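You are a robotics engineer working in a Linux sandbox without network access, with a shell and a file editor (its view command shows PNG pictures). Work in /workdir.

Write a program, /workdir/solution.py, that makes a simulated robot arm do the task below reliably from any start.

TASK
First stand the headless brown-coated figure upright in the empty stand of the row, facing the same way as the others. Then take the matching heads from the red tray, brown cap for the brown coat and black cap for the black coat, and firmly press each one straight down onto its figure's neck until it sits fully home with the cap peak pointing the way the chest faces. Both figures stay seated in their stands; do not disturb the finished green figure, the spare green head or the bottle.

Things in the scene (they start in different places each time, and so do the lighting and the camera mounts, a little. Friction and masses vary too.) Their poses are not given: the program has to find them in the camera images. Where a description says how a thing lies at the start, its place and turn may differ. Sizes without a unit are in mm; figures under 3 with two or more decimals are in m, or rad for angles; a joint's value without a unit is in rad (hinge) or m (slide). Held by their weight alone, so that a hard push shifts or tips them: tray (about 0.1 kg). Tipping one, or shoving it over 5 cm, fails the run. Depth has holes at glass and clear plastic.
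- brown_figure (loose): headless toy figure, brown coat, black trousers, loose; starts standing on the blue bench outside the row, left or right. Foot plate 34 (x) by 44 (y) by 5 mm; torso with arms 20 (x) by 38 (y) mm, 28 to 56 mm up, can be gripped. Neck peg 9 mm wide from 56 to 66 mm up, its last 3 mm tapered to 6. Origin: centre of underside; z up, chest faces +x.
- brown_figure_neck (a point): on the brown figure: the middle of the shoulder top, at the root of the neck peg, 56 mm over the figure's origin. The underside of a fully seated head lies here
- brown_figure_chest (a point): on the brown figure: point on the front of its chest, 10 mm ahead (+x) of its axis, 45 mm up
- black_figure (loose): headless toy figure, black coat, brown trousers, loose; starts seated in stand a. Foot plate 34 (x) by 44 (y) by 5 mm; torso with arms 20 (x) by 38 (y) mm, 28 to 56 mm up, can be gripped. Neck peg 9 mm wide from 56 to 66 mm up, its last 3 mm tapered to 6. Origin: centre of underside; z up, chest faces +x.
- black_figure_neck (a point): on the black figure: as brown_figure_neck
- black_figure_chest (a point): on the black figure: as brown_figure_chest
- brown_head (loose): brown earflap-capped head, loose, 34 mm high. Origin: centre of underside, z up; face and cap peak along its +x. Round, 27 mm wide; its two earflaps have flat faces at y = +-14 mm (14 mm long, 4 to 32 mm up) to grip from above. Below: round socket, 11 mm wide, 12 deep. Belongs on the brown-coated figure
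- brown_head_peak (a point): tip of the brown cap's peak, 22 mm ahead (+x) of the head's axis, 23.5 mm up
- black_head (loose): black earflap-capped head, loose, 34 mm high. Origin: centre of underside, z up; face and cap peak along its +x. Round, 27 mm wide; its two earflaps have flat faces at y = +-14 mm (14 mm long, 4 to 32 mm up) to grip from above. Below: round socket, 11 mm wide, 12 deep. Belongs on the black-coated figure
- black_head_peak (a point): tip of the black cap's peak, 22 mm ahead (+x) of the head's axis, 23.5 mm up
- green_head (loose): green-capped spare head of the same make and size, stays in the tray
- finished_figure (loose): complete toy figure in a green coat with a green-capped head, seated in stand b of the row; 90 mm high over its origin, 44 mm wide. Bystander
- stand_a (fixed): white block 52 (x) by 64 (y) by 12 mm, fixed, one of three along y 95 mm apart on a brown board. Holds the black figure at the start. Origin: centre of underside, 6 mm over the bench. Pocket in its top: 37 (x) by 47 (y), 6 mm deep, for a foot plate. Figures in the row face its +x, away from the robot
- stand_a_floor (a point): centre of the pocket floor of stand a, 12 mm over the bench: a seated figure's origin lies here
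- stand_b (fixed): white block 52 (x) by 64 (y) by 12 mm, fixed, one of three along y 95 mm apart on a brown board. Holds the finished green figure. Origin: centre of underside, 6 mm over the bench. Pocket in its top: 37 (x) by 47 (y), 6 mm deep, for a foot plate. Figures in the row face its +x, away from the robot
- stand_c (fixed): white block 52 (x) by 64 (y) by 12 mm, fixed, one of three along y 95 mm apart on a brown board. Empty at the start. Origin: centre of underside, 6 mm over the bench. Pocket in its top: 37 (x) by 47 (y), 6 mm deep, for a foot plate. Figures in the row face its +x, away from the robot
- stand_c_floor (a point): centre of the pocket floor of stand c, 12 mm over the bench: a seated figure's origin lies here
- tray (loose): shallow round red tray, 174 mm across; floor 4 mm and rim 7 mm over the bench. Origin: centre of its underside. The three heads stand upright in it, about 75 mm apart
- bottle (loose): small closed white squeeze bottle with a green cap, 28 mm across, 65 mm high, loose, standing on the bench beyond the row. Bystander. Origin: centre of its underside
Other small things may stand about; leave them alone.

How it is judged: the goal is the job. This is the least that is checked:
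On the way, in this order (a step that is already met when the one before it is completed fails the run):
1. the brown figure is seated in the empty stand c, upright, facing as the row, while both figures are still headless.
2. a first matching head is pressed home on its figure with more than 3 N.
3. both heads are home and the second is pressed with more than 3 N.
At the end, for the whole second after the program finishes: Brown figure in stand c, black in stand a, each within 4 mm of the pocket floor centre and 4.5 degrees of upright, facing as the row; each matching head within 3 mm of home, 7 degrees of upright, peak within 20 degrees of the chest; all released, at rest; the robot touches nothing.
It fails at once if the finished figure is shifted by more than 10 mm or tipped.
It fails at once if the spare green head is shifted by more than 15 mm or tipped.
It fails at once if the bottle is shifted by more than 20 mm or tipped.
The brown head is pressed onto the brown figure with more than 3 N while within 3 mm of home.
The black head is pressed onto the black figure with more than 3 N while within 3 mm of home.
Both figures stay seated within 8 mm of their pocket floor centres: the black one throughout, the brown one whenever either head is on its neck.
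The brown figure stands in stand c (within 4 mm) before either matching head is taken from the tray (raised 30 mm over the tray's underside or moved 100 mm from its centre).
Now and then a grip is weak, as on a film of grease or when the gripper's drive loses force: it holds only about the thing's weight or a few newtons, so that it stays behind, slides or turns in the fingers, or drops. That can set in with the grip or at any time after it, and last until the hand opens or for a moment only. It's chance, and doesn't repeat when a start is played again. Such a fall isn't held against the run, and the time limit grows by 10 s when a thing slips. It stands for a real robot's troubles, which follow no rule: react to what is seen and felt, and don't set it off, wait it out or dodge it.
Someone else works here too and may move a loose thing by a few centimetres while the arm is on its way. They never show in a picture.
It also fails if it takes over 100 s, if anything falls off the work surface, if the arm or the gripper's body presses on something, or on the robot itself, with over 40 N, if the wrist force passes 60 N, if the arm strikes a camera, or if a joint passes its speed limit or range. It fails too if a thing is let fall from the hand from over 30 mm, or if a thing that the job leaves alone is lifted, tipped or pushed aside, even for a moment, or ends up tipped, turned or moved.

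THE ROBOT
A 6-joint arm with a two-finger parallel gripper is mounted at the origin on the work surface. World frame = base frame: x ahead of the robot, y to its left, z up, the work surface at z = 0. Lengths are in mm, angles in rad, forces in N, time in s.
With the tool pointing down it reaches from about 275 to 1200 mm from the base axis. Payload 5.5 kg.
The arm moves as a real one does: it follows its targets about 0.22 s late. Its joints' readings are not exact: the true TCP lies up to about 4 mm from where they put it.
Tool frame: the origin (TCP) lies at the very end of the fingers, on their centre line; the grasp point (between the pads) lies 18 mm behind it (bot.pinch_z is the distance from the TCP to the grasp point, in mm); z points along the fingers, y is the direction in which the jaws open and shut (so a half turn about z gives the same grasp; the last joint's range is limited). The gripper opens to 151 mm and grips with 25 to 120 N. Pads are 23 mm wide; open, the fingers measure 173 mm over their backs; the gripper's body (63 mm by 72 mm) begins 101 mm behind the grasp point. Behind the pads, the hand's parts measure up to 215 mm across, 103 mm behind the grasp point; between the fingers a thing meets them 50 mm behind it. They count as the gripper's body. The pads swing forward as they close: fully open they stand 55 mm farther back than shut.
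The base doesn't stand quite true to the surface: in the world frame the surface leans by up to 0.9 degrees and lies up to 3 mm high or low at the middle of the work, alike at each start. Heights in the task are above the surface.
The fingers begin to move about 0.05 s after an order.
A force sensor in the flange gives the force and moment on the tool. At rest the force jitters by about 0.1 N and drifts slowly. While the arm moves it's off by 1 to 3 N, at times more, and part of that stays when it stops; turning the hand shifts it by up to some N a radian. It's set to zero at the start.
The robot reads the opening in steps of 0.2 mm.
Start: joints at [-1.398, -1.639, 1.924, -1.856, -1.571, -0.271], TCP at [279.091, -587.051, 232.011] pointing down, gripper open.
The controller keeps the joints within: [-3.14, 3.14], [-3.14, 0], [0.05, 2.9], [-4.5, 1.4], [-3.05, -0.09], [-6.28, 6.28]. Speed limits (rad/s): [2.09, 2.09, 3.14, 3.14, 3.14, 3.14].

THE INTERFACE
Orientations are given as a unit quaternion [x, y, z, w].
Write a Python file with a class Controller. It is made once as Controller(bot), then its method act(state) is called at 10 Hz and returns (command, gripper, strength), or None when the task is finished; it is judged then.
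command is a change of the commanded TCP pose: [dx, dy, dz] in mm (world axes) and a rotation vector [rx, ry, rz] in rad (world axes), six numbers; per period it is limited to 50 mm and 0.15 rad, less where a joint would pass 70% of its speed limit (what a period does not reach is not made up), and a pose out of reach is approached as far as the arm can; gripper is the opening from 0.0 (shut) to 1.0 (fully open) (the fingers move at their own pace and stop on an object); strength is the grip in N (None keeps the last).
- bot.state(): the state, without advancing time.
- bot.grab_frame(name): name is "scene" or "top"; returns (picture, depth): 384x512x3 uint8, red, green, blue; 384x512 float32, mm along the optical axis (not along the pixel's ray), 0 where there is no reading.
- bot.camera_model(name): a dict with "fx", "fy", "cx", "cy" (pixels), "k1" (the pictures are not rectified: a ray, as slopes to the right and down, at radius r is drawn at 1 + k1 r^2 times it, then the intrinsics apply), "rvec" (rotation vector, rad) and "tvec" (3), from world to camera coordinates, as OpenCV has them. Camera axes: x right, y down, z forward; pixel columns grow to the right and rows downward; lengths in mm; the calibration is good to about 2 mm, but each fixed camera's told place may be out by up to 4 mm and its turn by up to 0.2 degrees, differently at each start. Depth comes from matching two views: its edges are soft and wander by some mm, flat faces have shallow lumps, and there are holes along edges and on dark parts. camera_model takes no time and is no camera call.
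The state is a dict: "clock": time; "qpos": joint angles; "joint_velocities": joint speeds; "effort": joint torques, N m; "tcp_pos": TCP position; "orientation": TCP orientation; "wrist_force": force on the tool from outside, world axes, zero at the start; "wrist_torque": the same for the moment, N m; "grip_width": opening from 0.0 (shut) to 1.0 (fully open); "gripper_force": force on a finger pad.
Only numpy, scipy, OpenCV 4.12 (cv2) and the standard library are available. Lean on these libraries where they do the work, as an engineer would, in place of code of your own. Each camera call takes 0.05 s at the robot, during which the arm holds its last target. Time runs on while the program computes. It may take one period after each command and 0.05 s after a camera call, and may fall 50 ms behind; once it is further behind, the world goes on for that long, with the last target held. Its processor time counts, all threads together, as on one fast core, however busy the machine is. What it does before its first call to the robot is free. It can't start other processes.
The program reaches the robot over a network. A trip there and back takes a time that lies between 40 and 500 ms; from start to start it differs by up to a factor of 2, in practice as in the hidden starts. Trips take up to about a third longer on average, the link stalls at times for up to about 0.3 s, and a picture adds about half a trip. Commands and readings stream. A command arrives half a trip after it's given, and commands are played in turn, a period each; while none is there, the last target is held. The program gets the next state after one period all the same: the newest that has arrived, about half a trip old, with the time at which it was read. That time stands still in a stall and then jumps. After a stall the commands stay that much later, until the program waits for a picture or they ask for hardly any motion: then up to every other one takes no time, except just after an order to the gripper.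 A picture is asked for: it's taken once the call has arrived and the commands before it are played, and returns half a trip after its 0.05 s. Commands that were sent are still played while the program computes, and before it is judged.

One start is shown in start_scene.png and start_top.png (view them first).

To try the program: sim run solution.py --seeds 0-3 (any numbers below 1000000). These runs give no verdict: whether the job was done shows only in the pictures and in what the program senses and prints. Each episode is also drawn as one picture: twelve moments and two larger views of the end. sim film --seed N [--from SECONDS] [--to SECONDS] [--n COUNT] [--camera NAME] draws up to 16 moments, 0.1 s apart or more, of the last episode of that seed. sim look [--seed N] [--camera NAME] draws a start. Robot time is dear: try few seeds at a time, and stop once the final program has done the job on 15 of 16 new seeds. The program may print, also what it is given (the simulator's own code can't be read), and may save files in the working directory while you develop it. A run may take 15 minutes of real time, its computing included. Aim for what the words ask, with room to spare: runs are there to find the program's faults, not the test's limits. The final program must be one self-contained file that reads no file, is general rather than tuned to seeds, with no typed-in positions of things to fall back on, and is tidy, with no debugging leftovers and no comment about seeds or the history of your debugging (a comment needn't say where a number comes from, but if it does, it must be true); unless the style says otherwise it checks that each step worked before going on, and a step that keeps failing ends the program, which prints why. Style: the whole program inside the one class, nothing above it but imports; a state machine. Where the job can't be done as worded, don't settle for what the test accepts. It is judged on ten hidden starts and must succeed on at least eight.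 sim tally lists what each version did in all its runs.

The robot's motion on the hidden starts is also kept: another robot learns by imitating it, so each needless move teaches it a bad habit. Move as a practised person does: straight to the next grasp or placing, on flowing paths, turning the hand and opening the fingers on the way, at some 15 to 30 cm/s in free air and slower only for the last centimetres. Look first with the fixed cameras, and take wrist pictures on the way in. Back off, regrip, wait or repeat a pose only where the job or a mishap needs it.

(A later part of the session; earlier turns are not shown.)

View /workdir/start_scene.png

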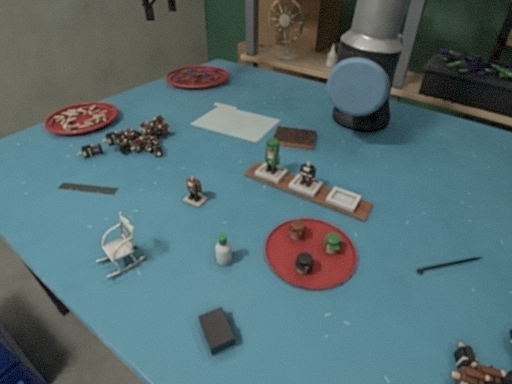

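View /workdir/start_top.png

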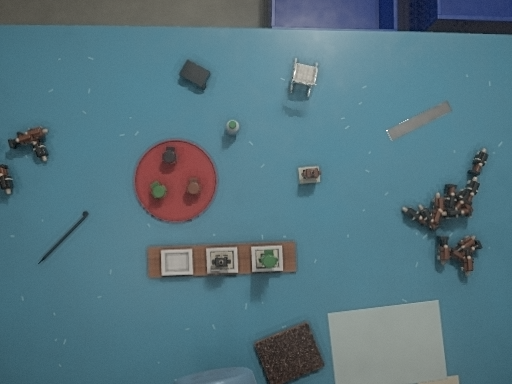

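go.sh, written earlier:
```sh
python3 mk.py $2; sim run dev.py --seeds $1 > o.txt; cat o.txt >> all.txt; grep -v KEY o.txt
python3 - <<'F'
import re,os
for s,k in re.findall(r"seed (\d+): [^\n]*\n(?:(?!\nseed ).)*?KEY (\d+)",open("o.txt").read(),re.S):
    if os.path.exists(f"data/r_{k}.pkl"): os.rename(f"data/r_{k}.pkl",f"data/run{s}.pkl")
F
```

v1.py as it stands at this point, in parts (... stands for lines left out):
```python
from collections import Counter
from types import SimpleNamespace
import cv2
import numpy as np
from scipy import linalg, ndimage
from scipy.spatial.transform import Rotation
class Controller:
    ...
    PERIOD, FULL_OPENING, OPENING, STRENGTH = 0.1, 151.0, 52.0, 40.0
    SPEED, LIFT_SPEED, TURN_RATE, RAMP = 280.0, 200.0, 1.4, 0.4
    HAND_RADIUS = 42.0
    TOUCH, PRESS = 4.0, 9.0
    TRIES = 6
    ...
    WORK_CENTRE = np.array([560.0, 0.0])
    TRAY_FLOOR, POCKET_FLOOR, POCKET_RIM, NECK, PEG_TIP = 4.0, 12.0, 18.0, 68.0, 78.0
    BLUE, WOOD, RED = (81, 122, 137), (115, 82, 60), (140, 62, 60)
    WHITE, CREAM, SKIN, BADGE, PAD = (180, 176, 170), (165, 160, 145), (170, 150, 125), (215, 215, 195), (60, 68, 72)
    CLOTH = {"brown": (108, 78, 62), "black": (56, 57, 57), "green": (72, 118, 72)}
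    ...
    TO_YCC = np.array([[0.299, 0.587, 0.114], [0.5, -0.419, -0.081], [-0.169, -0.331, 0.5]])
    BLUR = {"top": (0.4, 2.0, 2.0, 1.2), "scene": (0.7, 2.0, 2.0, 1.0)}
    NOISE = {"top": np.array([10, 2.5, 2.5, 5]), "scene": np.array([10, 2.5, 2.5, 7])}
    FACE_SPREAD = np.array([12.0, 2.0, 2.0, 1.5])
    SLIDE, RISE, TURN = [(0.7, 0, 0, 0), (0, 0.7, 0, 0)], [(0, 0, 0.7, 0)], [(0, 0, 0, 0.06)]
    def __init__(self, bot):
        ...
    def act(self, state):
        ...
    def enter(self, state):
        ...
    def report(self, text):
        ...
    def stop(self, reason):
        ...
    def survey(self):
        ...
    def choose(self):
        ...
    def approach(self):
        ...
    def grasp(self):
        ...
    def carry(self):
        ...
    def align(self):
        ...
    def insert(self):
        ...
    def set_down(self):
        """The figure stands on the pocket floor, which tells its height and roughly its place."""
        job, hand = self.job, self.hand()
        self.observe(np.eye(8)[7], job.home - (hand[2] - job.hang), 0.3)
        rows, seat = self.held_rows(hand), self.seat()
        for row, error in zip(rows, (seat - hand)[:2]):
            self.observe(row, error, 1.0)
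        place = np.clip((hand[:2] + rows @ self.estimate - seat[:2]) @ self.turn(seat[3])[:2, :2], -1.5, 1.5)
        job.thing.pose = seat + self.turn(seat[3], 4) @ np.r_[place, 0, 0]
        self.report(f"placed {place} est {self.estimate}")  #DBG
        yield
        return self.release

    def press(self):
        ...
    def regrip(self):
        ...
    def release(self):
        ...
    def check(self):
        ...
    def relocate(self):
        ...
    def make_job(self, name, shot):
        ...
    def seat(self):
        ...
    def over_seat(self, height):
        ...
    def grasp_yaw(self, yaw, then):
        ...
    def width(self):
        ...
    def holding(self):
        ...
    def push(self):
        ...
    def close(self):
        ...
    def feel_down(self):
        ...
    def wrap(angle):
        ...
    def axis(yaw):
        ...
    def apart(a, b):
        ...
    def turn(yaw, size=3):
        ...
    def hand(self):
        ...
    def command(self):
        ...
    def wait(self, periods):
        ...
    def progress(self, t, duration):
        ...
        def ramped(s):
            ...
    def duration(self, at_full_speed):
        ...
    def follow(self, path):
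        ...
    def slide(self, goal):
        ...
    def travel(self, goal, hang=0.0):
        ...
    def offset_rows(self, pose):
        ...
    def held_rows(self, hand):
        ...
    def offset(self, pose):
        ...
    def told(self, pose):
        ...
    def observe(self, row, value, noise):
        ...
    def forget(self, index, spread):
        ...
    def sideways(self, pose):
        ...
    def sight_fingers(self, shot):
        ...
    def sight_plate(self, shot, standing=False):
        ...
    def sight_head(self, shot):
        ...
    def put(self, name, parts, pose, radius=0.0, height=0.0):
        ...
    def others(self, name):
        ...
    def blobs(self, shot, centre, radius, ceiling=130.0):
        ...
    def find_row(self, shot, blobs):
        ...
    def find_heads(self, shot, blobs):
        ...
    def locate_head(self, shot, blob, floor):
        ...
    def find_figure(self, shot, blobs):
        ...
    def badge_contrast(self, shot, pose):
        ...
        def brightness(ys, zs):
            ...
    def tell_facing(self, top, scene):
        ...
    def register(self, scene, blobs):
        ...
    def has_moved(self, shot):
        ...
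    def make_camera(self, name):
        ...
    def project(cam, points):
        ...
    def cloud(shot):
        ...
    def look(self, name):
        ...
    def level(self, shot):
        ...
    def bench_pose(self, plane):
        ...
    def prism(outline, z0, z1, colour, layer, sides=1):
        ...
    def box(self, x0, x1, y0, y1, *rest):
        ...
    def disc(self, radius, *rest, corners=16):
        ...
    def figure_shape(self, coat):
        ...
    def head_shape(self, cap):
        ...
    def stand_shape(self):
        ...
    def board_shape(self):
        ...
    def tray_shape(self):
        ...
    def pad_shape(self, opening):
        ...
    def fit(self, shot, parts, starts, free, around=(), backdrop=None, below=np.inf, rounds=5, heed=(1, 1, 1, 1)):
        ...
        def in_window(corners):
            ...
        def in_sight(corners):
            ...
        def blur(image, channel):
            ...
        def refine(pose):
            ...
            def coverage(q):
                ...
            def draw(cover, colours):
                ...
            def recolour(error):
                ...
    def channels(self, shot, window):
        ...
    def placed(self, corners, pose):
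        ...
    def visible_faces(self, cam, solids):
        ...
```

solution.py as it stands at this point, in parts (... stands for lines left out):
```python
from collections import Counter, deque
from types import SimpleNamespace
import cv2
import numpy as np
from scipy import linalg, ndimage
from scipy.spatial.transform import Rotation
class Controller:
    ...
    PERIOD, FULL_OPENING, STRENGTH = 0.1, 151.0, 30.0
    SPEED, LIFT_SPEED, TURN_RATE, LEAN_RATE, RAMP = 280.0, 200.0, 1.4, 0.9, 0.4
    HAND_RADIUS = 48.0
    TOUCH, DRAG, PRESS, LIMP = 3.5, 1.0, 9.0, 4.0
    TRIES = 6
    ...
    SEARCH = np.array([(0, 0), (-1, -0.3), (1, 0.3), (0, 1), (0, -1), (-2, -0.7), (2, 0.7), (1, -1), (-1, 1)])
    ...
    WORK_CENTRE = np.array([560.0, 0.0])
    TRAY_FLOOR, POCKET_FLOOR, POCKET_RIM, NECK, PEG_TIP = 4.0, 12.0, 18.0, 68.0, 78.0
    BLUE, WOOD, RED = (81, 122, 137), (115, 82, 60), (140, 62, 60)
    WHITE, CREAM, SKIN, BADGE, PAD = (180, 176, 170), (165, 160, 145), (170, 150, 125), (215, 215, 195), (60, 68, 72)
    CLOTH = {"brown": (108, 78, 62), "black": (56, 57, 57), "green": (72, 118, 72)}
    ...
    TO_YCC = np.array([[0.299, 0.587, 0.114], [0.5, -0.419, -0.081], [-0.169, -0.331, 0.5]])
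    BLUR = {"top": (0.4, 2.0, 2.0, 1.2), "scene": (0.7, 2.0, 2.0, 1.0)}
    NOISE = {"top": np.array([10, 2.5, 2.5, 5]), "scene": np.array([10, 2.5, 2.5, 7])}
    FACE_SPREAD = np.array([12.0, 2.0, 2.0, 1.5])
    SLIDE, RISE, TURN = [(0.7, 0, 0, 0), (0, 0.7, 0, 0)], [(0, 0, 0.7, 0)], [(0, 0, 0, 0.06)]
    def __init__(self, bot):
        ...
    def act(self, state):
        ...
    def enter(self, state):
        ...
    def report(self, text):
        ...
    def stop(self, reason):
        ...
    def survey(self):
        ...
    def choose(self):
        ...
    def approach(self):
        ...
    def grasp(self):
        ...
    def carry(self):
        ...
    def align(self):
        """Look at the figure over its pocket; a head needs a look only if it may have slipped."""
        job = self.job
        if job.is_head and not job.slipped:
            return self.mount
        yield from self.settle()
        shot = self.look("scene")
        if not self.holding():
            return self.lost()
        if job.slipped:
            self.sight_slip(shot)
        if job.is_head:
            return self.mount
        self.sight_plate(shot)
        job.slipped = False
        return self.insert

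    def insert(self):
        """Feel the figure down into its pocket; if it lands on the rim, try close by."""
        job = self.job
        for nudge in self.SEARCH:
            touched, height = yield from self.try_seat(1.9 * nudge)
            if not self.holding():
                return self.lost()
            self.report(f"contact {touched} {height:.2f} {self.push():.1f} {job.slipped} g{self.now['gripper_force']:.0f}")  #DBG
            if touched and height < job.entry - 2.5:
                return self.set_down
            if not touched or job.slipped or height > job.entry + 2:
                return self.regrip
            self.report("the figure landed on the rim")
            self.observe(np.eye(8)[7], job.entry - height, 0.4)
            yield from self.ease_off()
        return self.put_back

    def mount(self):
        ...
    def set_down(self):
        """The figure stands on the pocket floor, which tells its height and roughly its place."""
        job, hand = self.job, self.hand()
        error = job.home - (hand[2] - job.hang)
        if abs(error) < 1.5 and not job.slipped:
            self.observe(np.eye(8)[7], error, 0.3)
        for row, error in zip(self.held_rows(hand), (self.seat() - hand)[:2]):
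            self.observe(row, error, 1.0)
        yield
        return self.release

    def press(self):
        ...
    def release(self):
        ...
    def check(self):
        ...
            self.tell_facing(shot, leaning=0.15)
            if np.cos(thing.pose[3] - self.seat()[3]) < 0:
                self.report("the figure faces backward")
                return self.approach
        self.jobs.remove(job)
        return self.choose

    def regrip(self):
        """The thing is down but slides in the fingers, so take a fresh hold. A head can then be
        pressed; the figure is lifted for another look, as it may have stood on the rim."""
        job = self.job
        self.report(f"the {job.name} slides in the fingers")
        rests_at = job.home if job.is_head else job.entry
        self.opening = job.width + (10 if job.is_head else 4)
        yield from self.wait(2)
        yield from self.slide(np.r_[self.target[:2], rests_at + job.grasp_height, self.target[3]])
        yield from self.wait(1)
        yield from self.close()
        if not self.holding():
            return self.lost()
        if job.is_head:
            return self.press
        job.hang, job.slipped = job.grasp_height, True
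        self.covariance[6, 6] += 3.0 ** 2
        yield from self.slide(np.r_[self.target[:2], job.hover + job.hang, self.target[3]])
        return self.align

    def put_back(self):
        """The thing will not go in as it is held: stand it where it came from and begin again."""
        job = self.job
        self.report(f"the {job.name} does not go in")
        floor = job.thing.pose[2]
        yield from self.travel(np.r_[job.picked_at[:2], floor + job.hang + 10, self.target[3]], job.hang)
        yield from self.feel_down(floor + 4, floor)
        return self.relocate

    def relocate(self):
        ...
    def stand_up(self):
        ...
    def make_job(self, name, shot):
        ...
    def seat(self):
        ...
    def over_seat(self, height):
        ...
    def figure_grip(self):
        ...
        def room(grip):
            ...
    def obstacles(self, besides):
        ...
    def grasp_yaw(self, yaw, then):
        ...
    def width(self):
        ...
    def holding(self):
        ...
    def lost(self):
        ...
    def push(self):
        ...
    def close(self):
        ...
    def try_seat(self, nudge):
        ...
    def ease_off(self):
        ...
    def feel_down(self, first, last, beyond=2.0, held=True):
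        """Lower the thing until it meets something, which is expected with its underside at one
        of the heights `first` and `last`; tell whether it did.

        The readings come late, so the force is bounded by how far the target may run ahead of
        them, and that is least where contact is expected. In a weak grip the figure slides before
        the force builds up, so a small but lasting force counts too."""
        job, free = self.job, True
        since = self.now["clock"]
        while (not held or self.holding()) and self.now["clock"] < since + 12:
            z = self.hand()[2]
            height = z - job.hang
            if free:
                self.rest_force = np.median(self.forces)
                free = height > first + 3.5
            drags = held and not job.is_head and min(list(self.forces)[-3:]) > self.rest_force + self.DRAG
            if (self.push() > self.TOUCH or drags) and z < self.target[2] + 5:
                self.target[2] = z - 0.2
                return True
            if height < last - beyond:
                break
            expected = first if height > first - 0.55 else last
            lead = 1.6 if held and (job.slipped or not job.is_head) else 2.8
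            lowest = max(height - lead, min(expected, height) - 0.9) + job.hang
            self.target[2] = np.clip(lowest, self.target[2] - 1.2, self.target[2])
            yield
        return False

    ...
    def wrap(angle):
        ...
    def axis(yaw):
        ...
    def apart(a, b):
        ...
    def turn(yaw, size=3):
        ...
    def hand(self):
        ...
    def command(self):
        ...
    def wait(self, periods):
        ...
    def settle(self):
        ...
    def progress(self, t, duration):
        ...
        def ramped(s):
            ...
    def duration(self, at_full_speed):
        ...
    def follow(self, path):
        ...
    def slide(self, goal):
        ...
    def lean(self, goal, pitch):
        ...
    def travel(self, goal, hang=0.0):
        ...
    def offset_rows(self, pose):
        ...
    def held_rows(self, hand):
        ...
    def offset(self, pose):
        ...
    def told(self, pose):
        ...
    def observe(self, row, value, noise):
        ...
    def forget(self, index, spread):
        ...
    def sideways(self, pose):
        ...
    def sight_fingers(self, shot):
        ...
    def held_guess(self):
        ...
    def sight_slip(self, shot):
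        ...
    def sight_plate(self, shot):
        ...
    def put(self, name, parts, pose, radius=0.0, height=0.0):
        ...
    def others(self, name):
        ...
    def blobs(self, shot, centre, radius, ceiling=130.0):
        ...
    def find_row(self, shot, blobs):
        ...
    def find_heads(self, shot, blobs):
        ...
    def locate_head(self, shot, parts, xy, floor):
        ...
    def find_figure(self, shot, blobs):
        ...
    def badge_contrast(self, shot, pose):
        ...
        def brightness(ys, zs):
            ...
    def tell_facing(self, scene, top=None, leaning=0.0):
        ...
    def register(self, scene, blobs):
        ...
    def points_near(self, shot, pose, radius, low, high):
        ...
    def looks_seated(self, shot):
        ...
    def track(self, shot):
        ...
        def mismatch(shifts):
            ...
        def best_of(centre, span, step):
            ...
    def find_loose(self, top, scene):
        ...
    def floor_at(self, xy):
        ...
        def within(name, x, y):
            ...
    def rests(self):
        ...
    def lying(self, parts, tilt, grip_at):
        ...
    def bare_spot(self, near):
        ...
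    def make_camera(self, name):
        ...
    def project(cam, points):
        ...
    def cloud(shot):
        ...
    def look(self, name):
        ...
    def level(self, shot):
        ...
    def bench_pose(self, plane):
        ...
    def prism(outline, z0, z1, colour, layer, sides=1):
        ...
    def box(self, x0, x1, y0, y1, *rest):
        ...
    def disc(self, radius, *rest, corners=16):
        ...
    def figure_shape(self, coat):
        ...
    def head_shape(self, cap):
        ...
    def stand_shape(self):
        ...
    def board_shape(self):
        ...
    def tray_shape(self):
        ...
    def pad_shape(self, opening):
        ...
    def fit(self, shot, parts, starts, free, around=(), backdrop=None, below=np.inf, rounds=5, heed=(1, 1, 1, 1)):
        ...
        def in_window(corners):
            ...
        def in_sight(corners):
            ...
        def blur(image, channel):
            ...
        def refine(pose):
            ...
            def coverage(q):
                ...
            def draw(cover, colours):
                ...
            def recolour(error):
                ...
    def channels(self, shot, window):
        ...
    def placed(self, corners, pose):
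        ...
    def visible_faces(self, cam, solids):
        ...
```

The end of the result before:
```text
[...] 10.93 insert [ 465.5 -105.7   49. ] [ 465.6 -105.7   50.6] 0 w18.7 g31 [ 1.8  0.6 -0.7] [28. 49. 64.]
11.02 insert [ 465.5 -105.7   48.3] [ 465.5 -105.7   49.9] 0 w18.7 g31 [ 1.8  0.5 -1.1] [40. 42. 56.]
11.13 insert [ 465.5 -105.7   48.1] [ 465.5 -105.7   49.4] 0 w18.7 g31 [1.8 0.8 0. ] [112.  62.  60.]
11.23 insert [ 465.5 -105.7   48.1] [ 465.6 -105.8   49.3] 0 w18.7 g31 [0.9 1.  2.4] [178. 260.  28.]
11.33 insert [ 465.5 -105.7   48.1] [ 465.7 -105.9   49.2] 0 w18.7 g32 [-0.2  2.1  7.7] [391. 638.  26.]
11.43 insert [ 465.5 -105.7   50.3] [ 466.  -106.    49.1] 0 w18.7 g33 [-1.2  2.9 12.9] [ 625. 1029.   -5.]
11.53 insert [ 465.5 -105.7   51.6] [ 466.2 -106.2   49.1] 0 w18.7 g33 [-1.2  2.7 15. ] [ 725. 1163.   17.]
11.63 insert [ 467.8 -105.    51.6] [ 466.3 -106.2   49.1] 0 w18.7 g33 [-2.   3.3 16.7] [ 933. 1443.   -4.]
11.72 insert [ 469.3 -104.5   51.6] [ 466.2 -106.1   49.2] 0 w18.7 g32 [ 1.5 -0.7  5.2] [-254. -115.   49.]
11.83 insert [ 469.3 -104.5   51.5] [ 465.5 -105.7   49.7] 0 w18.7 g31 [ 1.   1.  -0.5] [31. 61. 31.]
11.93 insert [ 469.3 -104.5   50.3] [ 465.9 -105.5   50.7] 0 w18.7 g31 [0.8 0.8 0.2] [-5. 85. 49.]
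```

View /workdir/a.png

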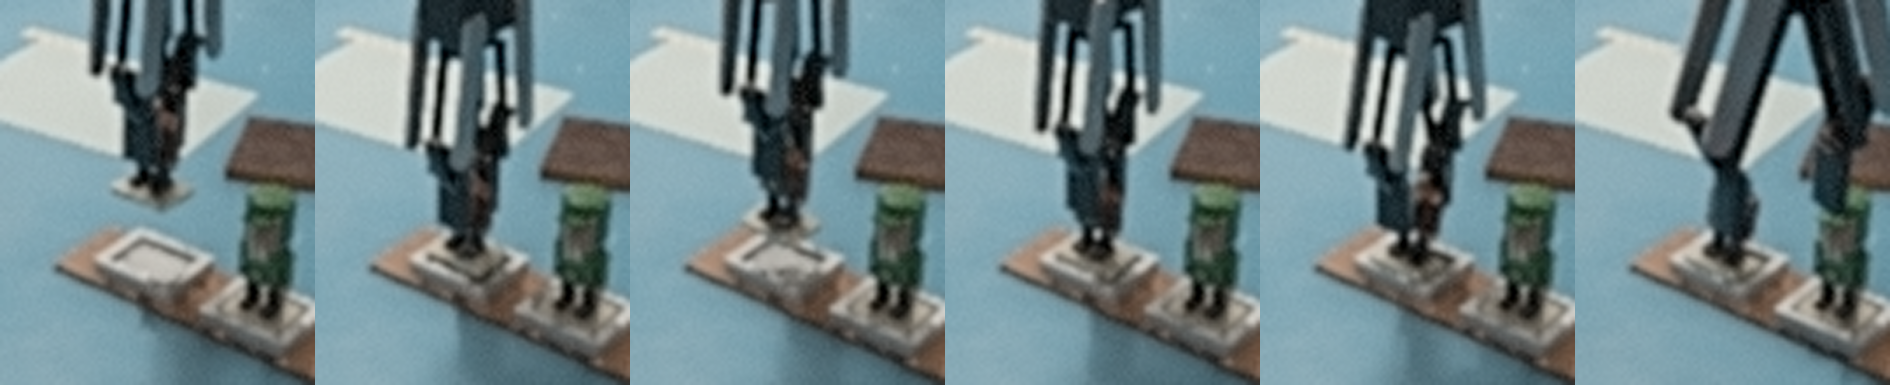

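```bash
cd /workdir && python3 - <<'E'
import re
t=open("all.txt").read()
for b in re.split(r"\n(?=seed \d+: )",t):
    r=re.search(r"register \[.*?\] \[(.*?)\]",b)
    if not r: continue
    res=r.group(1).split()[:2]
    tr=re.search(r"offset (\[.*?\]) pred (\[.*?\])",b)
    pl=re.search(r"placed (\[.*?\])",b)
    n=len(re.findall(r"figure landed",b))
    print(b[:8],res,"hits",n,pl and pl.group(1),tr and tr.groups())
E
python3 - <<'E'
exec(open("ed.py").read())
rep('''        if job.is_head:
            return self.mount
        self.sight_plate(shot)
        job.slipped = False
''','''        if job.is_head:
            return self.mount
        self.sight_plate(shot)
''')
rep('''        """Feel the figure down into its pocket; if it lands on the rim, try close by."""''','''        """Feel the figure down into its pocket; if it lands on the rim, try close by. That takes a
        sure hold, as only the height tells the rim from the floor."""''')
rep('''            if touched and height < job.entry - 2.5:
                return self.set_down
            if not touched or job.slipped or height > job.entry + 2:
                return self.regrip
''','''            if height < job.entry - 2.5:
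                job.slipped |= abs(height - job.home) > 1.5
                return self.release if job.slipped else self.set_down
            if job.slipped or height > job.entry + 2:
                break
''')
rep("            touched, height = yield from self.try_seat(1.9 * nudge)","            touched, height = yield from self.try_seat(1.9 * nudge)")
rep('''        error = job.home - (hand[2] - job.hang)
        if abs(error) < 1.5 and not job.slipped:
            self.observe(np.eye(8)[7], error, 0.3)
''','''        self.observe(np.eye(8)[7], job.home - (hand[2] - job.hang), 0.3)
''')
between("    def regrip(self):","    def put_back(self):",'''    def regrip(self):
        """The head is on its neck but slides in the fingers: take a fresh hold to press it."""
        job = self.job
        self.report(f"the {job.name} slides in the fingers")
        self.opening = job.width + 10
        yield from self.wait(2)
        yield from self.slide(np.r_[self.target[:2], job.home + job.grasp_height, self.target[3]])
        yield from self.wait(1)
        yield from self.close()
        return self.press if self.holding() else self.lost()

''')
rep("drags = held and not job.is_head and min(","drags = job.slipped and not job.is_head and min(")
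save()
E
cat > hook8.py <<'E'

Dev=Controller
class Controller(Dev):
    def insert(s):
        s.case=[(4.5,0),(0,4.5),(-4.5,0),(0,-4.5)][CASE[s.key%len(CASE)]]
        r=yield from s.try_seat(np.array(s.case)); print("case",s.case,r)
        return s.release
    def check(s):
        yield
        print("scene says",s.looks_seated(s.look("scene")))
        yield from Base.relocate(s)
        print("top",s.job.thing.pose-s.seat(),s.job.rest)
CASE=[0,1,2,3]
E
bash go.sh 40-43 hook8.py | grep -v "obs\|register\|printed\|drawn\|fingers \[\|track"
```

```text
seed 0:  ['0.35', '-0.18'] hits 2 [-0.86  0.45] None
seed 1:  ['0.84', '-0.36'] hits 8 [-1.5   0.18] None
seed 2:  ['-0.01', '-0.5'] hits 2 [-1.48 -0.04] None
seed 3:  ['-0.03', '0.1'] hits 2 [-1.25 -0.02] None
seed 4:  ['0.42', '0.04'] hits 0 [-0.09 -0.33] None
seed 5:  ['-0.41', '-1.06'] hits 8 [-1.5   0.09] None
seed 6:  ['0.07', '-0.19'] hits 0 [-0.14 -0.26] None
seed 7:  ['-0.2', '-0.45'] hits 0 [-0.08 -0.19] None
seed 8:  ['0.63', '0.52'] hits 2 [-1.34  0.01] None
seed 9:  ['0.4', '0.28'] hits 8 [-1.5   0.22] None
seed 10: ['-0.44', '0.33'] hits 0 [-0.35 -0.18] None
seed 2:  ['-0.06', '-0.83'] hits 0 [-0.01 -0.52] None
seed 3:  ['-0.03', '0.1'] hits 0 [ 0.5  -0.19] None
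seed 4:  ['0.42', '0.04'] hits 0 [0.51 0.04] None
seed 5:  ['-0.32', '-0.68'] hits 2 [-0.96 -0.42] None
seed 11: ['0.45', '-0.43'] hits 2 [-0.66 -0.64] None
seed 12: ['-0.14', '0.35'] hits 2 [-0.7  -0.51] None
seed 13: ['-0.27', '0.'] hits 2 [-0.87 -0.41] None
seed 14: ['0.76', '-0.34'] hits 0 [ 0.22 -0.3 ] None
seed 16: ['0.3', '-0.16'] hits 11 [-0.28 -0.22] ('[ 0.5  -4.16]', '[-0.58 -4.44]')
seed 17: ['0.06', '0.31'] hits 2 [-1.   -0.18] ('[-1.4   3.97]', '[-2.63  3.13]')
seed 18: ['-0.64', '-0.38'] hits 2 [-1.28 -0.37] ('[3.03 1.12]', '[1.4 0.6]')
seed 19: ['0.18', '-0.72'] hits 2 [-1.27 -0.43] ('[3.67 0.92]', '[3.44 0.76]')
seed 20: ['0.37', '1.39'] hits 0 [0.03 0.02] ('[ 1.81 -3.6 ]', '[ 1.04 -2.75]')
seed 21: ['-0.07', '0.19'] hits 2 [-1.42 -0.42] ('[ 5.78 -2.57]', '[ 4.35 -3.09]')
seed 22: ['0.78', '-0.04'] hits 2 [-1.25 -0.38] ('[ 1.56 -0.71]', '[ 0.46 -1.17]')
seed 15: ['-0.41', '-0.33'] hits 0 [0.44 0.03] None
seed 16: ['0.3', '-0.16'] hits 0 [-0.04 -0.75] None
seed 17: ['0.06', '0.31'] hits 0 [ 0.36 -0.42] None
seed 18: ['-0.64', '-0.38'] hits 2 [-0.84 -0.66] None
seed 11: ['0.45', '-0.43'] hits 0 [ 0.38 -0.19] None
seed 12: ['-0.14', '0.35'] hits 0 [ 0.17 -0.25] None
seed 30: ['-0.36', '0.29'] hits 6 [-2.48 -1.13] None
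seed 31: ['-0.01', '-0.74'] hits 0 [-0.09 -0.54] None
seed 32: ['0.18', '-0.22'] hits 3 [0.06 1.31] None
seed 33: ['0.19', '-0.29'] hits 0 [ 0.29 -0.38] None
seed 34: ['-0.41', '-0.45'] hits 11 [ 0.12 -0.05] None
seed 35: ['-0.13', '-0.18'] hits 2 [-0.71 -0.5 ] None
seed 34: ['-0.41', '-0.45'] hits 0 [0.19 0.02] ('[ 1.62 -2.13]', '[ 2.6  -2.37]')
seed 36: ['0.1', '-0.07'] hits 0 [ 0.49 -0.1 ] None
seed 37: ['0.47', '0.35'] hits 1 [-1.1  -0.15] None
seed 38: ['0.55', '-0.34'] hits 1 [-0.19 -0.52] None
seed 39: ['0.32', '0.37'] hits 2 [ 1.84 -0.19] None
seed 101 ['0.85', '1.09'] hits 2 [1.61 0.25] None
seed 40: ran (17.41 s, 1.95 s of it while the program computed)
  peaks (forces smoothed over 0.04 s; joint_speed as a share of its limit): {'wrist_N': 8.37, 'joint_speed': 0.59}
      0.4 s: facing -0.57 0.40
      8.2 s: plate [-3.99 -4.68  0.    0.  ] 1.87
    case (4.5, 0) (True, np.float64(17.687205265010274))
     10.3 s: placed [4.79 0.02] est [-2.19 -2.12  0.   -0.   -0.    0.    2.19  0.14]
     11.7 s: seated? [-0.33  1.28  5.25  0.  ]
    scene says False
     14.9 s: rest [0. 0. 0.] [428.05 145.    12.    -0.07] 2.06 3.01
     14.9 s: rest [  0. -98.   0.] [428.   144.21  12.     5.32] 2.84 4.89
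     14.9 s: rest [-135.85   -0.    118.09] [428.78 143.55  12.     5.27] 2.79 4.78
     14.9 s: rest [-71.49 -71.49  67.84] [431.19 143.73  12.     5.21] 2.86 4.93
     14.9 s: rest [ 71.49 -71.49 -67.84] [431.28 143.79  12.     5.2 ] 2.85 4.95
     14.9 s: facing 0.95 -0.40
    top [-4.52  1.    0.    3.17] namespace(tipped=False)
seed 41: ran (20.0 s, 2.1 s of it while the program computed)
  peaks (forces smoothed over 0.04 s; joint_speed as a share of its limit): {'wrist_N': 10.33, 'joint_speed': 0.46}; upsets: ['brown_figure was moved 15 mm at 3.3 s']
      0.3 s: facing -0.27 0.11
      4.5 s: the brown figure has been moved by 16 mm
      7.0 s: the grip on the brown figure is limp
     11.8 s: plate [ 1.43 -1.11  0.    0.  ] 1.24
    case (0, 4.5) (True, np.float64(18.174429596299195))
     13.7 s: placed [0.17 4.36] est [-0.22  3.61 -0.    0.   -0.   -0.    2.27 -0.13]
     15.0 s: seated? [-0.07  0.12  2.9   0.  ]
    scene says False
     17.5 s: rest [0. 0. 0.] [426.24 -70.93  12.     3.18] 2.10 3.07
     17.5 s: rest [  0. -98.   0.] [424.31 -68.5   12.     5.29] 3.01 4.56
     17.5 s: rest [-135.85   -0.    118.09] [424.05 -68.77  12.     5.23] 2.99 4.61
     17.5 s: rest [-71.49 -71.49  67.84] [425.82 -72.66  12.     1.38] 2.85 4.53
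     17.5 s: rest [ 71.49 -71.49 -67.84] [425.48 -72.52  12.     1.38] 2.85 4.50
     17.5 s: facing -0.87 0.40
    top [-0.54  1.    0.    6.26] namespace(tipped=False)
seed 42: ran (18.78 s, 1.99 s of it while the program computed)
  peaks (forces smoothed over 0.04 s; joint_speed as a share of its limit): {'wrist_N': 12.3, 'joint_speed': 0.36}
      0.5 s: facing -0.99 -0.47
      9.5 s: plate [1.79 3.72 0.   0.  ] 1.59
    case (0, 4.5) (True, np.float64(18.578287252515675))
     11.5 s: placed [0.24 4.47] est [ 5.75  0.28  0.   -0.   -0.    0.    0.43 -0.02]
     13.0 s: seated? [ 0.09 -0.44  0.91  0.  ]
    scene says True
     16.3 s: rest [0. 0. 0.] [480.46 155.7   12.     3.1 ] 1.86 2.75
     16.3 s: rest [  0. -98.   0.] [481.29 154.35  12.     2.19] 2.70 4.80
     16.3 s: rest [-135.85   -0.    118.09] [479.73 156.7   12.     5.17] 2.70 4.60
     16.3 s: rest [-71.49 -71.49  67.84] [477.75 154.35  12.     4.43] 2.57 4.53
     16.3 s: rest [ 71.49 -71.49 -67.84] [478.32 154.42  12.     4.46] 2.58 4.53
     16.3 s: facing -0.97 0.40
    top [-0.08  1.15  0.    6.2 ] namespace(tipped=False)
seed 43: ran (17.9 s, 2.02 s of it while the program computed)
  peaks (forces smoothed over 0.04 s; joint_speed as a share of its limit): {'wrist_N': 10.13, 'joint_speed': 0.37}
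      0.5 s: facing -0.63 0.40
      8.9 s: plate [ 0.35 -0.83  0.    0.  ] 2.26
    case (0, 4.5) (True, np.float64(18.434733264067305))
     10.9 s: placed [0.03 4.47] est [ 0.97  0.98 -0.   -0.   -0.   -0.    1.09 -0.05]
     12.3 s: seated? [ 0.09 -0.23  2.01  0.  ]
    scene says True
     15.3 s: rest [0. 0. 0.] [451.99  56.16  12.     3.15] 2.13 2.89
     15.3 s: rest [  0. -98.   0.] [452.37  56.83  12.    -0.02] 2.86 4.28
     15.3 s: rest [-135.85   -0.    118.09] [454.25  56.03  12.     5.33] 2.88 4.48
     15.3 s: rest [-71.49 -71.49  67.84] [454.77  56.42  12.     5.4 ] 2.84 4.54
     15.3 s: rest [ 71.49 -71.49 -67.84] [454.91  57.01  12.     5.44] 2.85 4.55
     15.3 s: facing -0.93 0.00
    top [-2.04 -1.96  0.    6.23] namespace(tipped=False)
4 run
```

```bash
cd /workdir && cat > vv.py <<'E'
import pickle,numpy as np,cv2,sys
R=[]
for sd in sys.argv[1:]:
    L=pickle.load(open(f"/workdir/data/run{sd}.pkl","rb")); T=[]
    for name in("scene","top"):
        f=[x for x in L["fits"] if x[0] in("check","relocate") and L["shots"][x[2]][2]==name][0]; s=L["shots"][f[2]]
        p=(f[7][:3]+(0,0,25)-f[4])@f[3].T; m=L["models"][name]
        u,v=int(p[0]/p[2]*m["fx"]+m["cx"]),int(p[1]/p[2]*m["fy"]+m["cy"])
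        T.append(cv2.resize(s[3][v-30:v+30,u-30:u+30],None,fx=6,fy=6,interpolation=cv2.INTER_CUBIC))
    R.append(np.vstack(T))
cv2.imwrite("/workdir/a.png",np.hstack(R)[...,::-1])
E
python3 vv.py 40 41 42 43
```

View /workdir/a.png

```text
Traceback (most recent call last):
  File "/workdir/vv.py", line 6, in <module>
    f=[x for x in L["fits"] if x[0] in("check","relocate") and L["shots"][x[2]][2]==name][0]; s=L["shots"][f[2]]
      ~~~~~~~~~~~~~~~~~~~~~~~~~~~~~~~~~~~~~~~~~~~~~~~~~~~~~~~~~~~~~~~~~~~~~~~~~~~~~~~~~~~^^^
IndexError: list index out of range
```

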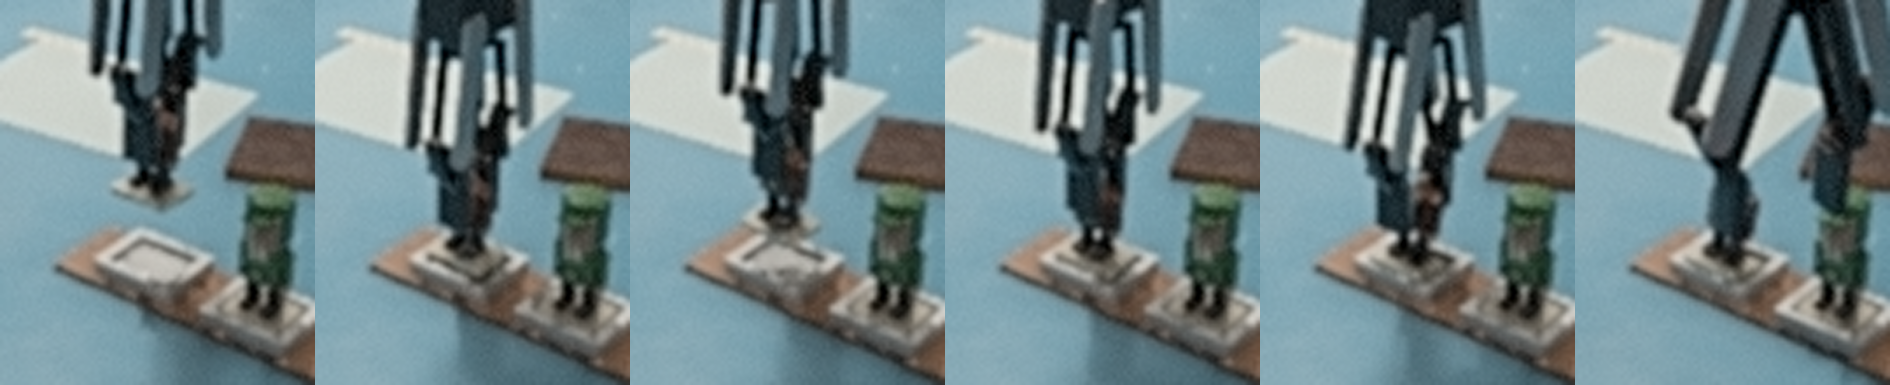

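```bash
cd /workdir && python3 - <<'E'
import pickle
for sd in (40,41):
    L=pickle.load(open(f"data/run{sd}.pkl","rb")); print([s[:3] for s in L["shots"]]); print([(f[0],f[2]) for f in L["fits"]][-20:])
E
cat > vv.py <<'E'
import pickle,numpy as np,cv2,sys
R=[]
for sd in sys.argv[1:]:
    L=pickle.load(open(f"/workdir/data/run{sd}.pkl","rb")); T=[]
    for name,k in(("scene",-1),("top",-2)):
        f=[x for x in L["fits"] if (abs(x[4][2]-L["fits"][0][4][2])<20)==(name=="top")][-1]; s=L["shots"][k]
        p=(f[7][:3]+(0,0,25)-f[4])@f[3].T; m=L["models"][name]
        u,v=int(p[0]/p[2]*m["fx"]+m["cx"]),int(p[1]/p[2]*m["fy"]+m["cy"])
        T.append(cv2.resize(s[3][v-30:v+30,u-30:u+30],None,fx=6,fy=6,interpolation=cv2.INTER_CUBIC))
    R.append(np.vstack(T))
cv2.imwrite("/workdir/a.png",np.hstack(R)[...,::-1])
E
python3 vv.py 40 41 42 43
```

View /workdir/a.png

```text
[('survey', None, 'top'), ('survey', None, 'scene'), ('approach', 'brown figure', 'scene'), ('align', 'brown figure', 'scene'), ('check', 'brown figure', 'scene'), ('check', 'brown figure', 'top'), ('check', 'brown figure', 'scene')]
[('survey', 1), ('approach', 2), ('align', 3), ('align', 3), ('check', 4), ('check', 6), ('check', 6), ('check', 6), ('check', 6), ('check', 6), ('check', 6), ('check', 6), ('check', 6), ('check', 6), ('check', 6), ('check', 6), ('check', 6), ('check', 6), ('check', 6), ('check', 6)]
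[('survey', None, 'top'), ('survey', None, 'scene'), ('approach', 'brown figure', 'scene'), ('approach', 'brown figure', 'scene'), ('approach', 'brown figure', 'scene'), ('align', 'brown figure', 'scene'), ('check', 'brown figure', 'scene'), ('check', 'brown figure', 'top'), ('check', 'brown figure', 'scene')]
[('approach', 3), ('approach', 4), ('align', 5), ('align', 5), ('check', 6), ('check', 8), ('check', 8), ('check', 8), ('check', 8), ('check', 8), ('check', 8), ('check', 8), ('check', 8), ('check', 8), ('check', 8), ('check', 8), ('check', 8), ('check', 8), ('check', 8), ('check', 8)]
```

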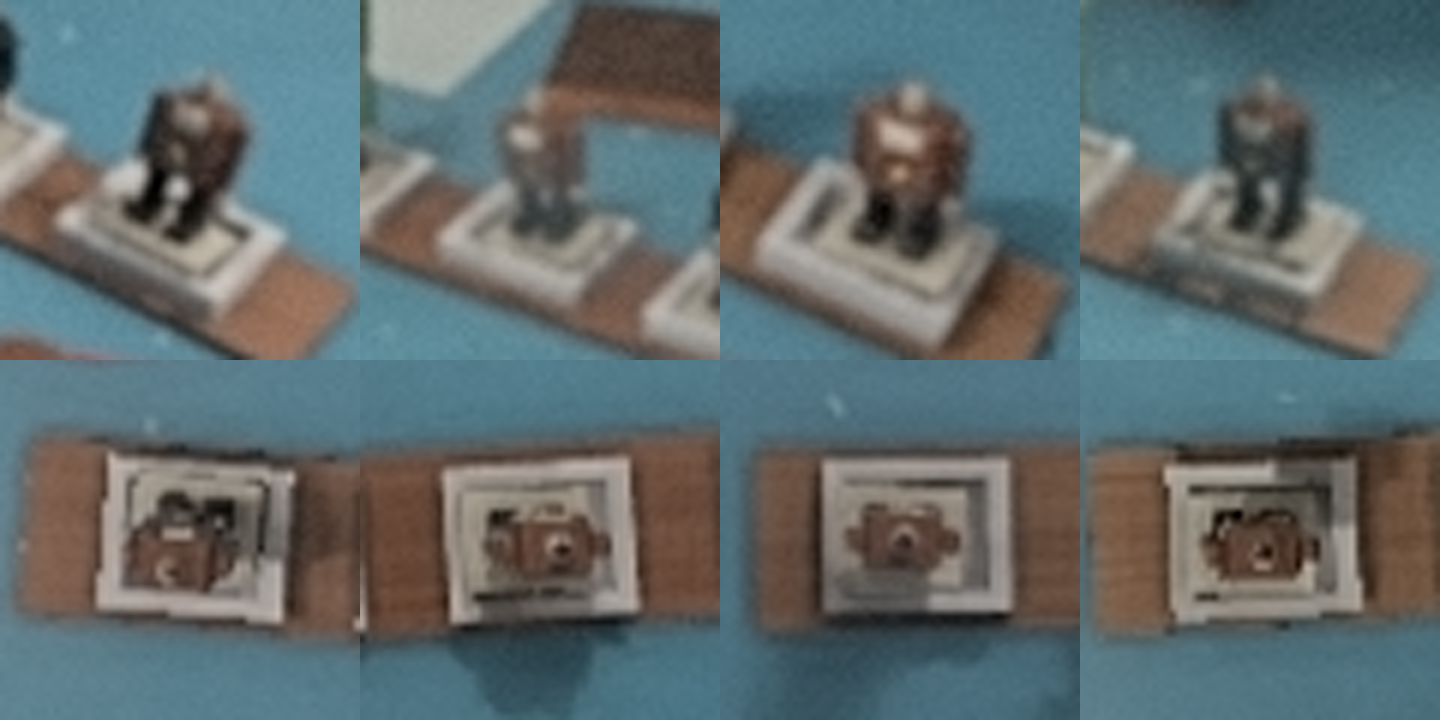

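```bash
cd /workdir && cat > tl.py <<'E'
import pickle,sys,numpy as np,io,contextlib,time
from types import SimpleNamespace as NS
from scipy.spatial.transform import Rotation
from solution import Controller
np.set_printoptions(precision=2,suppress=True,linewidth=200)
class Bot:
    def __init__(s,L): s.L=L; s.i=0
    def state(s): return s.L["shots"][0][5]
    def camera_model(s,n): return s.L["models"][n]
    def grab_frame(s,n): r=s.L["shots"][s.i]; s.i+=1; assert r[2]==n; return r[3],r[4]
def costs(c,shot,rounds=3):
    seat=c.seat(); parts=c.job.thing.parts; out=[]
    field=c.box(-24,24,-28,28,0,68,c.BLUE,0); field.faces=[(field.faces[1][0],0)]; field.faces=field.faces[:0] or c.box(-24,24,-28,28,0,68,c.BLUE,0).faces[1:2]
    for x,y in((0,0),(1,0),(-1,0),(0,1),(0,-1)):
        r=Rotation.from_rotvec((y*6/44,-x*6/34,0))
        P=[NS(**{**vars(p),"corners":r.apply(p.corners)+(0,0,3*abs(x+y))}) for p in parts]
        st=seat+c.turn(seat[3],4)@np.array([3*x,3*y,0,0])
        f=c.fit(shot,P+[NS(**{**vars(field),"corners":field.corners-(3*x,3*y,0)})],st,c.SLIDE,c.others("brown figure"),rounds=rounds)[0]
        d=((f.pose-st)@c.turn(seat[3],4))[:2]
        out.append((f.cost,d))
    return out
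for sd in sys.argv[1:]:
    L=pickle.load(open(f"data/run{sd}.pkl","rb")); b=Bot(L); c=Controller(b)
    try:
        with contextlib.redirect_stdout(io.StringIO()): next(c.steps)
    except StopIteration: pass
    if not c.jobs: continue
    c.job=c.jobs[0]
    for i,s in enumerate(L["shots"]):
        if s[0]=="check" and s[1]=="brown figure":
            b.i=i; t=time.process_time(); o=costs(c,c.look(s[2])); k=np.array([x[0] for x in o])
            print(sd,s[2],f"{k[0]:.2f}",k[1:]-k[0],"margin %.2f"%(k[1:].min()-k[0]),o[0][1],o[1+k[1:].argmin()][1],"%.2fs"%(time.process_time()-t))
E
OMP_NUM_THREADS=1 python3 tl.py 40 41 42 43 30 31 32 33 34 35 36 37 38 39 101 15 16 17 18 19 20 21 22 2 3 4 5 11 12
```

```text
40 scene 2.47 [-0.28  0.24  0.41 -0.22] margin -0.28 [-3.49 -0.16] [2.15 0.52] 0.22s
40 top 2.73 [-0.44  0.93  0.4   0.12] margin -0.44 [-2.85  0.42] [0.44 0.14] 0.07s
40 scene 1.67 [-0.23  0.26  0.4  -0.17] margin -0.23 [-4.38 -0.61] [1.9  0.48] 0.19s
41 scene 4.12 [ 0.02 -0.02 -0.21  0.11] margin -0.21 [-1.55  0.33] [-1.15  2.46] 0.11s
41 top 2.31 [ 0.23  0.11 -0.13  0.07] margin -0.13 [-0.71  1.14] [-0.4   3.13] 0.07s
41 scene 3.73 [-0.01  0.01 -0.22  0.12] margin -0.22 [-1.39  0.18] [-0.79  2.55] 0.11s
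42 scene 2.27 [ 0.12 -0.2  -0.5   0.29] margin -0.50 [-0.67  0.17] [1.09 3.01] 0.13s
42 top 2.43 [ 0.1   0.4  -0.13  0.24] margin -0.13 [-0.44  0.43] [-0.41  2.85] 0.07s
42 scene 1.74 [ 0.05 -0.19 -0.49  0.26] margin -0.49 [-0.96  0.26] [0.57 2.96] 0.13s
43 scene 1.83 [ 0.22 -0.09 -0.05  0.28] margin -0.09 [-2.41 -0.14] [-3.69  0.43] 0.10s
43 top 2.71 [ 0.14  0.57 -0.15  0.24] margin -0.15 [-1.58 -0.04] [-1.7   1.18] 0.07s
43 scene 1.69 [ 0.16 -0.09 -0.17  0.28] margin -0.17 [-3.17 -0.51] [-0.87  2.05] 0.10s
30 scene 1.93 [0.39 0.02 0.18 0.29] margin 0.02 [ 0.35 -0.72] [-0.8   0.69] 0.10s
31 scene 1.24 [0.38 0.18 0.16 0.12] margin 0.12 [-0.41  0.16] [3.16 0.85] 0.14s
32 scene 3.73 [0.36 0.2  0.33 0.09] margin 0.09 [1.45 1.34] [3.15 1.29] 0.09s
33 scene 1.55 [0.43 0.07 0.16 0.08] margin 0.07 [0.33 0.37] [-1.71  2.64] 0.10s
34 top 1.99 [0.45 0.65 0.27 0.21] margin 0.21 [-0.88 -0.02] [-0.48 -0.93] 0.06s
35 scene 1.25 [0.46 0.02 0.46 0.41] margin 0.02 [ 2.5  -0.33] [ 1.03 -0.29] 0.09s
35 scene 1.32 [0.24 0.07 0.5  0.43] margin 0.07 [ 2.03 -0.35] [ 0.53 -0.31] 0.08s
36 scene 2.06 [0.49 0.08 0.32 0.4 ] margin 0.08 [ 0.42 -0.61] [-0.45  0.76] 0.13s
37 scene 1.54 [0.23 0.1  0.32 0.12] margin 0.10 [2.01 0.29] [-0.61  0.95] 0.10s
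38 scene 1.66 [0.28 0.04 0.36 0.34] margin 0.04 [ 1.46 -0.3 ] [0.35 0.97] 0.11s
39 scene 1.99 [ 0.46 -0.04  0.12  0.18] margin -0.04 [ 1.98 -0.2 ] [-0.47  1.87] 0.13s
101 scene 2.86 [0.38 0.   0.17 0.2 ] margin 0.00 [2.19 0.87] [0.87 2.62] 0.15s
15 scene 1.67 [0.34 0.02 0.35 0.31] margin 0.02 [1.75 0.26] [-0.42  1.12] 0.12s
16 scene 4.96 [0.1  0.14 0.23 0.06] margin 0.06 [-0.29 -0.03] [2.18 0.67] 0.11s
17 scene 4.67 [0.3  0.06 0.12 0.15] margin 0.06 [-0.07 -0.32] [-0.76  0.7 ] 0.13s
18 scene 1.51 [0.37 0.14 0.24 0.14] margin 0.14 [-0.04  0.  ] [-1.38  1.94] 0.14s
19 top 1.69 [0.28 0.46 0.02 0.2 ] margin 0.02 [-1.56 -0.16] [-2.11  2.66] 0.08s
20 top 2.24 [0.34 0.24 0.12 0.34] margin 0.12 [ 0.34 -0.79] [0.94 2.04] 0.07s
21 top 1.96 [0.32 0.84 0.21 0.22] margin 0.21 [-1.   -0.18] [-1.15  2.  ] 0.07s
22 top 2.60 [0.35 0.99 0.3  0.42] margin 0.30 [-0.98 -0.65] [-0.9  0.9] 0.07s
2 scene 2.52 [0.16 0.11 0.15 0.01] margin 0.01 [0.43 0.65] [1.94 1.58] 0.10s
3 scene 1.72 [0.35 0.17 0.42 0.26] margin 0.17 [1.55 0.33] [1.07 1.9 ] 0.11s
4 scene 1.61 [0.41 0.1  0.24 0.08] margin 0.08 [0.58 0.94] [5.66 1.81] 0.14s
5 scene 2.17 [0.51 0.16 0.53 0.25] margin 0.16 [ 2.36 -0.36] [-0.55 -0.06] 0.14s
11 scene 3.55 [0.59 0.02 0.21 0.23] margin 0.02 [1.   0.15] [0.5  2.28] 0.16s
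12 scene 1.66 [0.3  0.04 0.25 0.21] margin 0.04 [1.66 0.16] [-0.49  1.64] 0.13s
```

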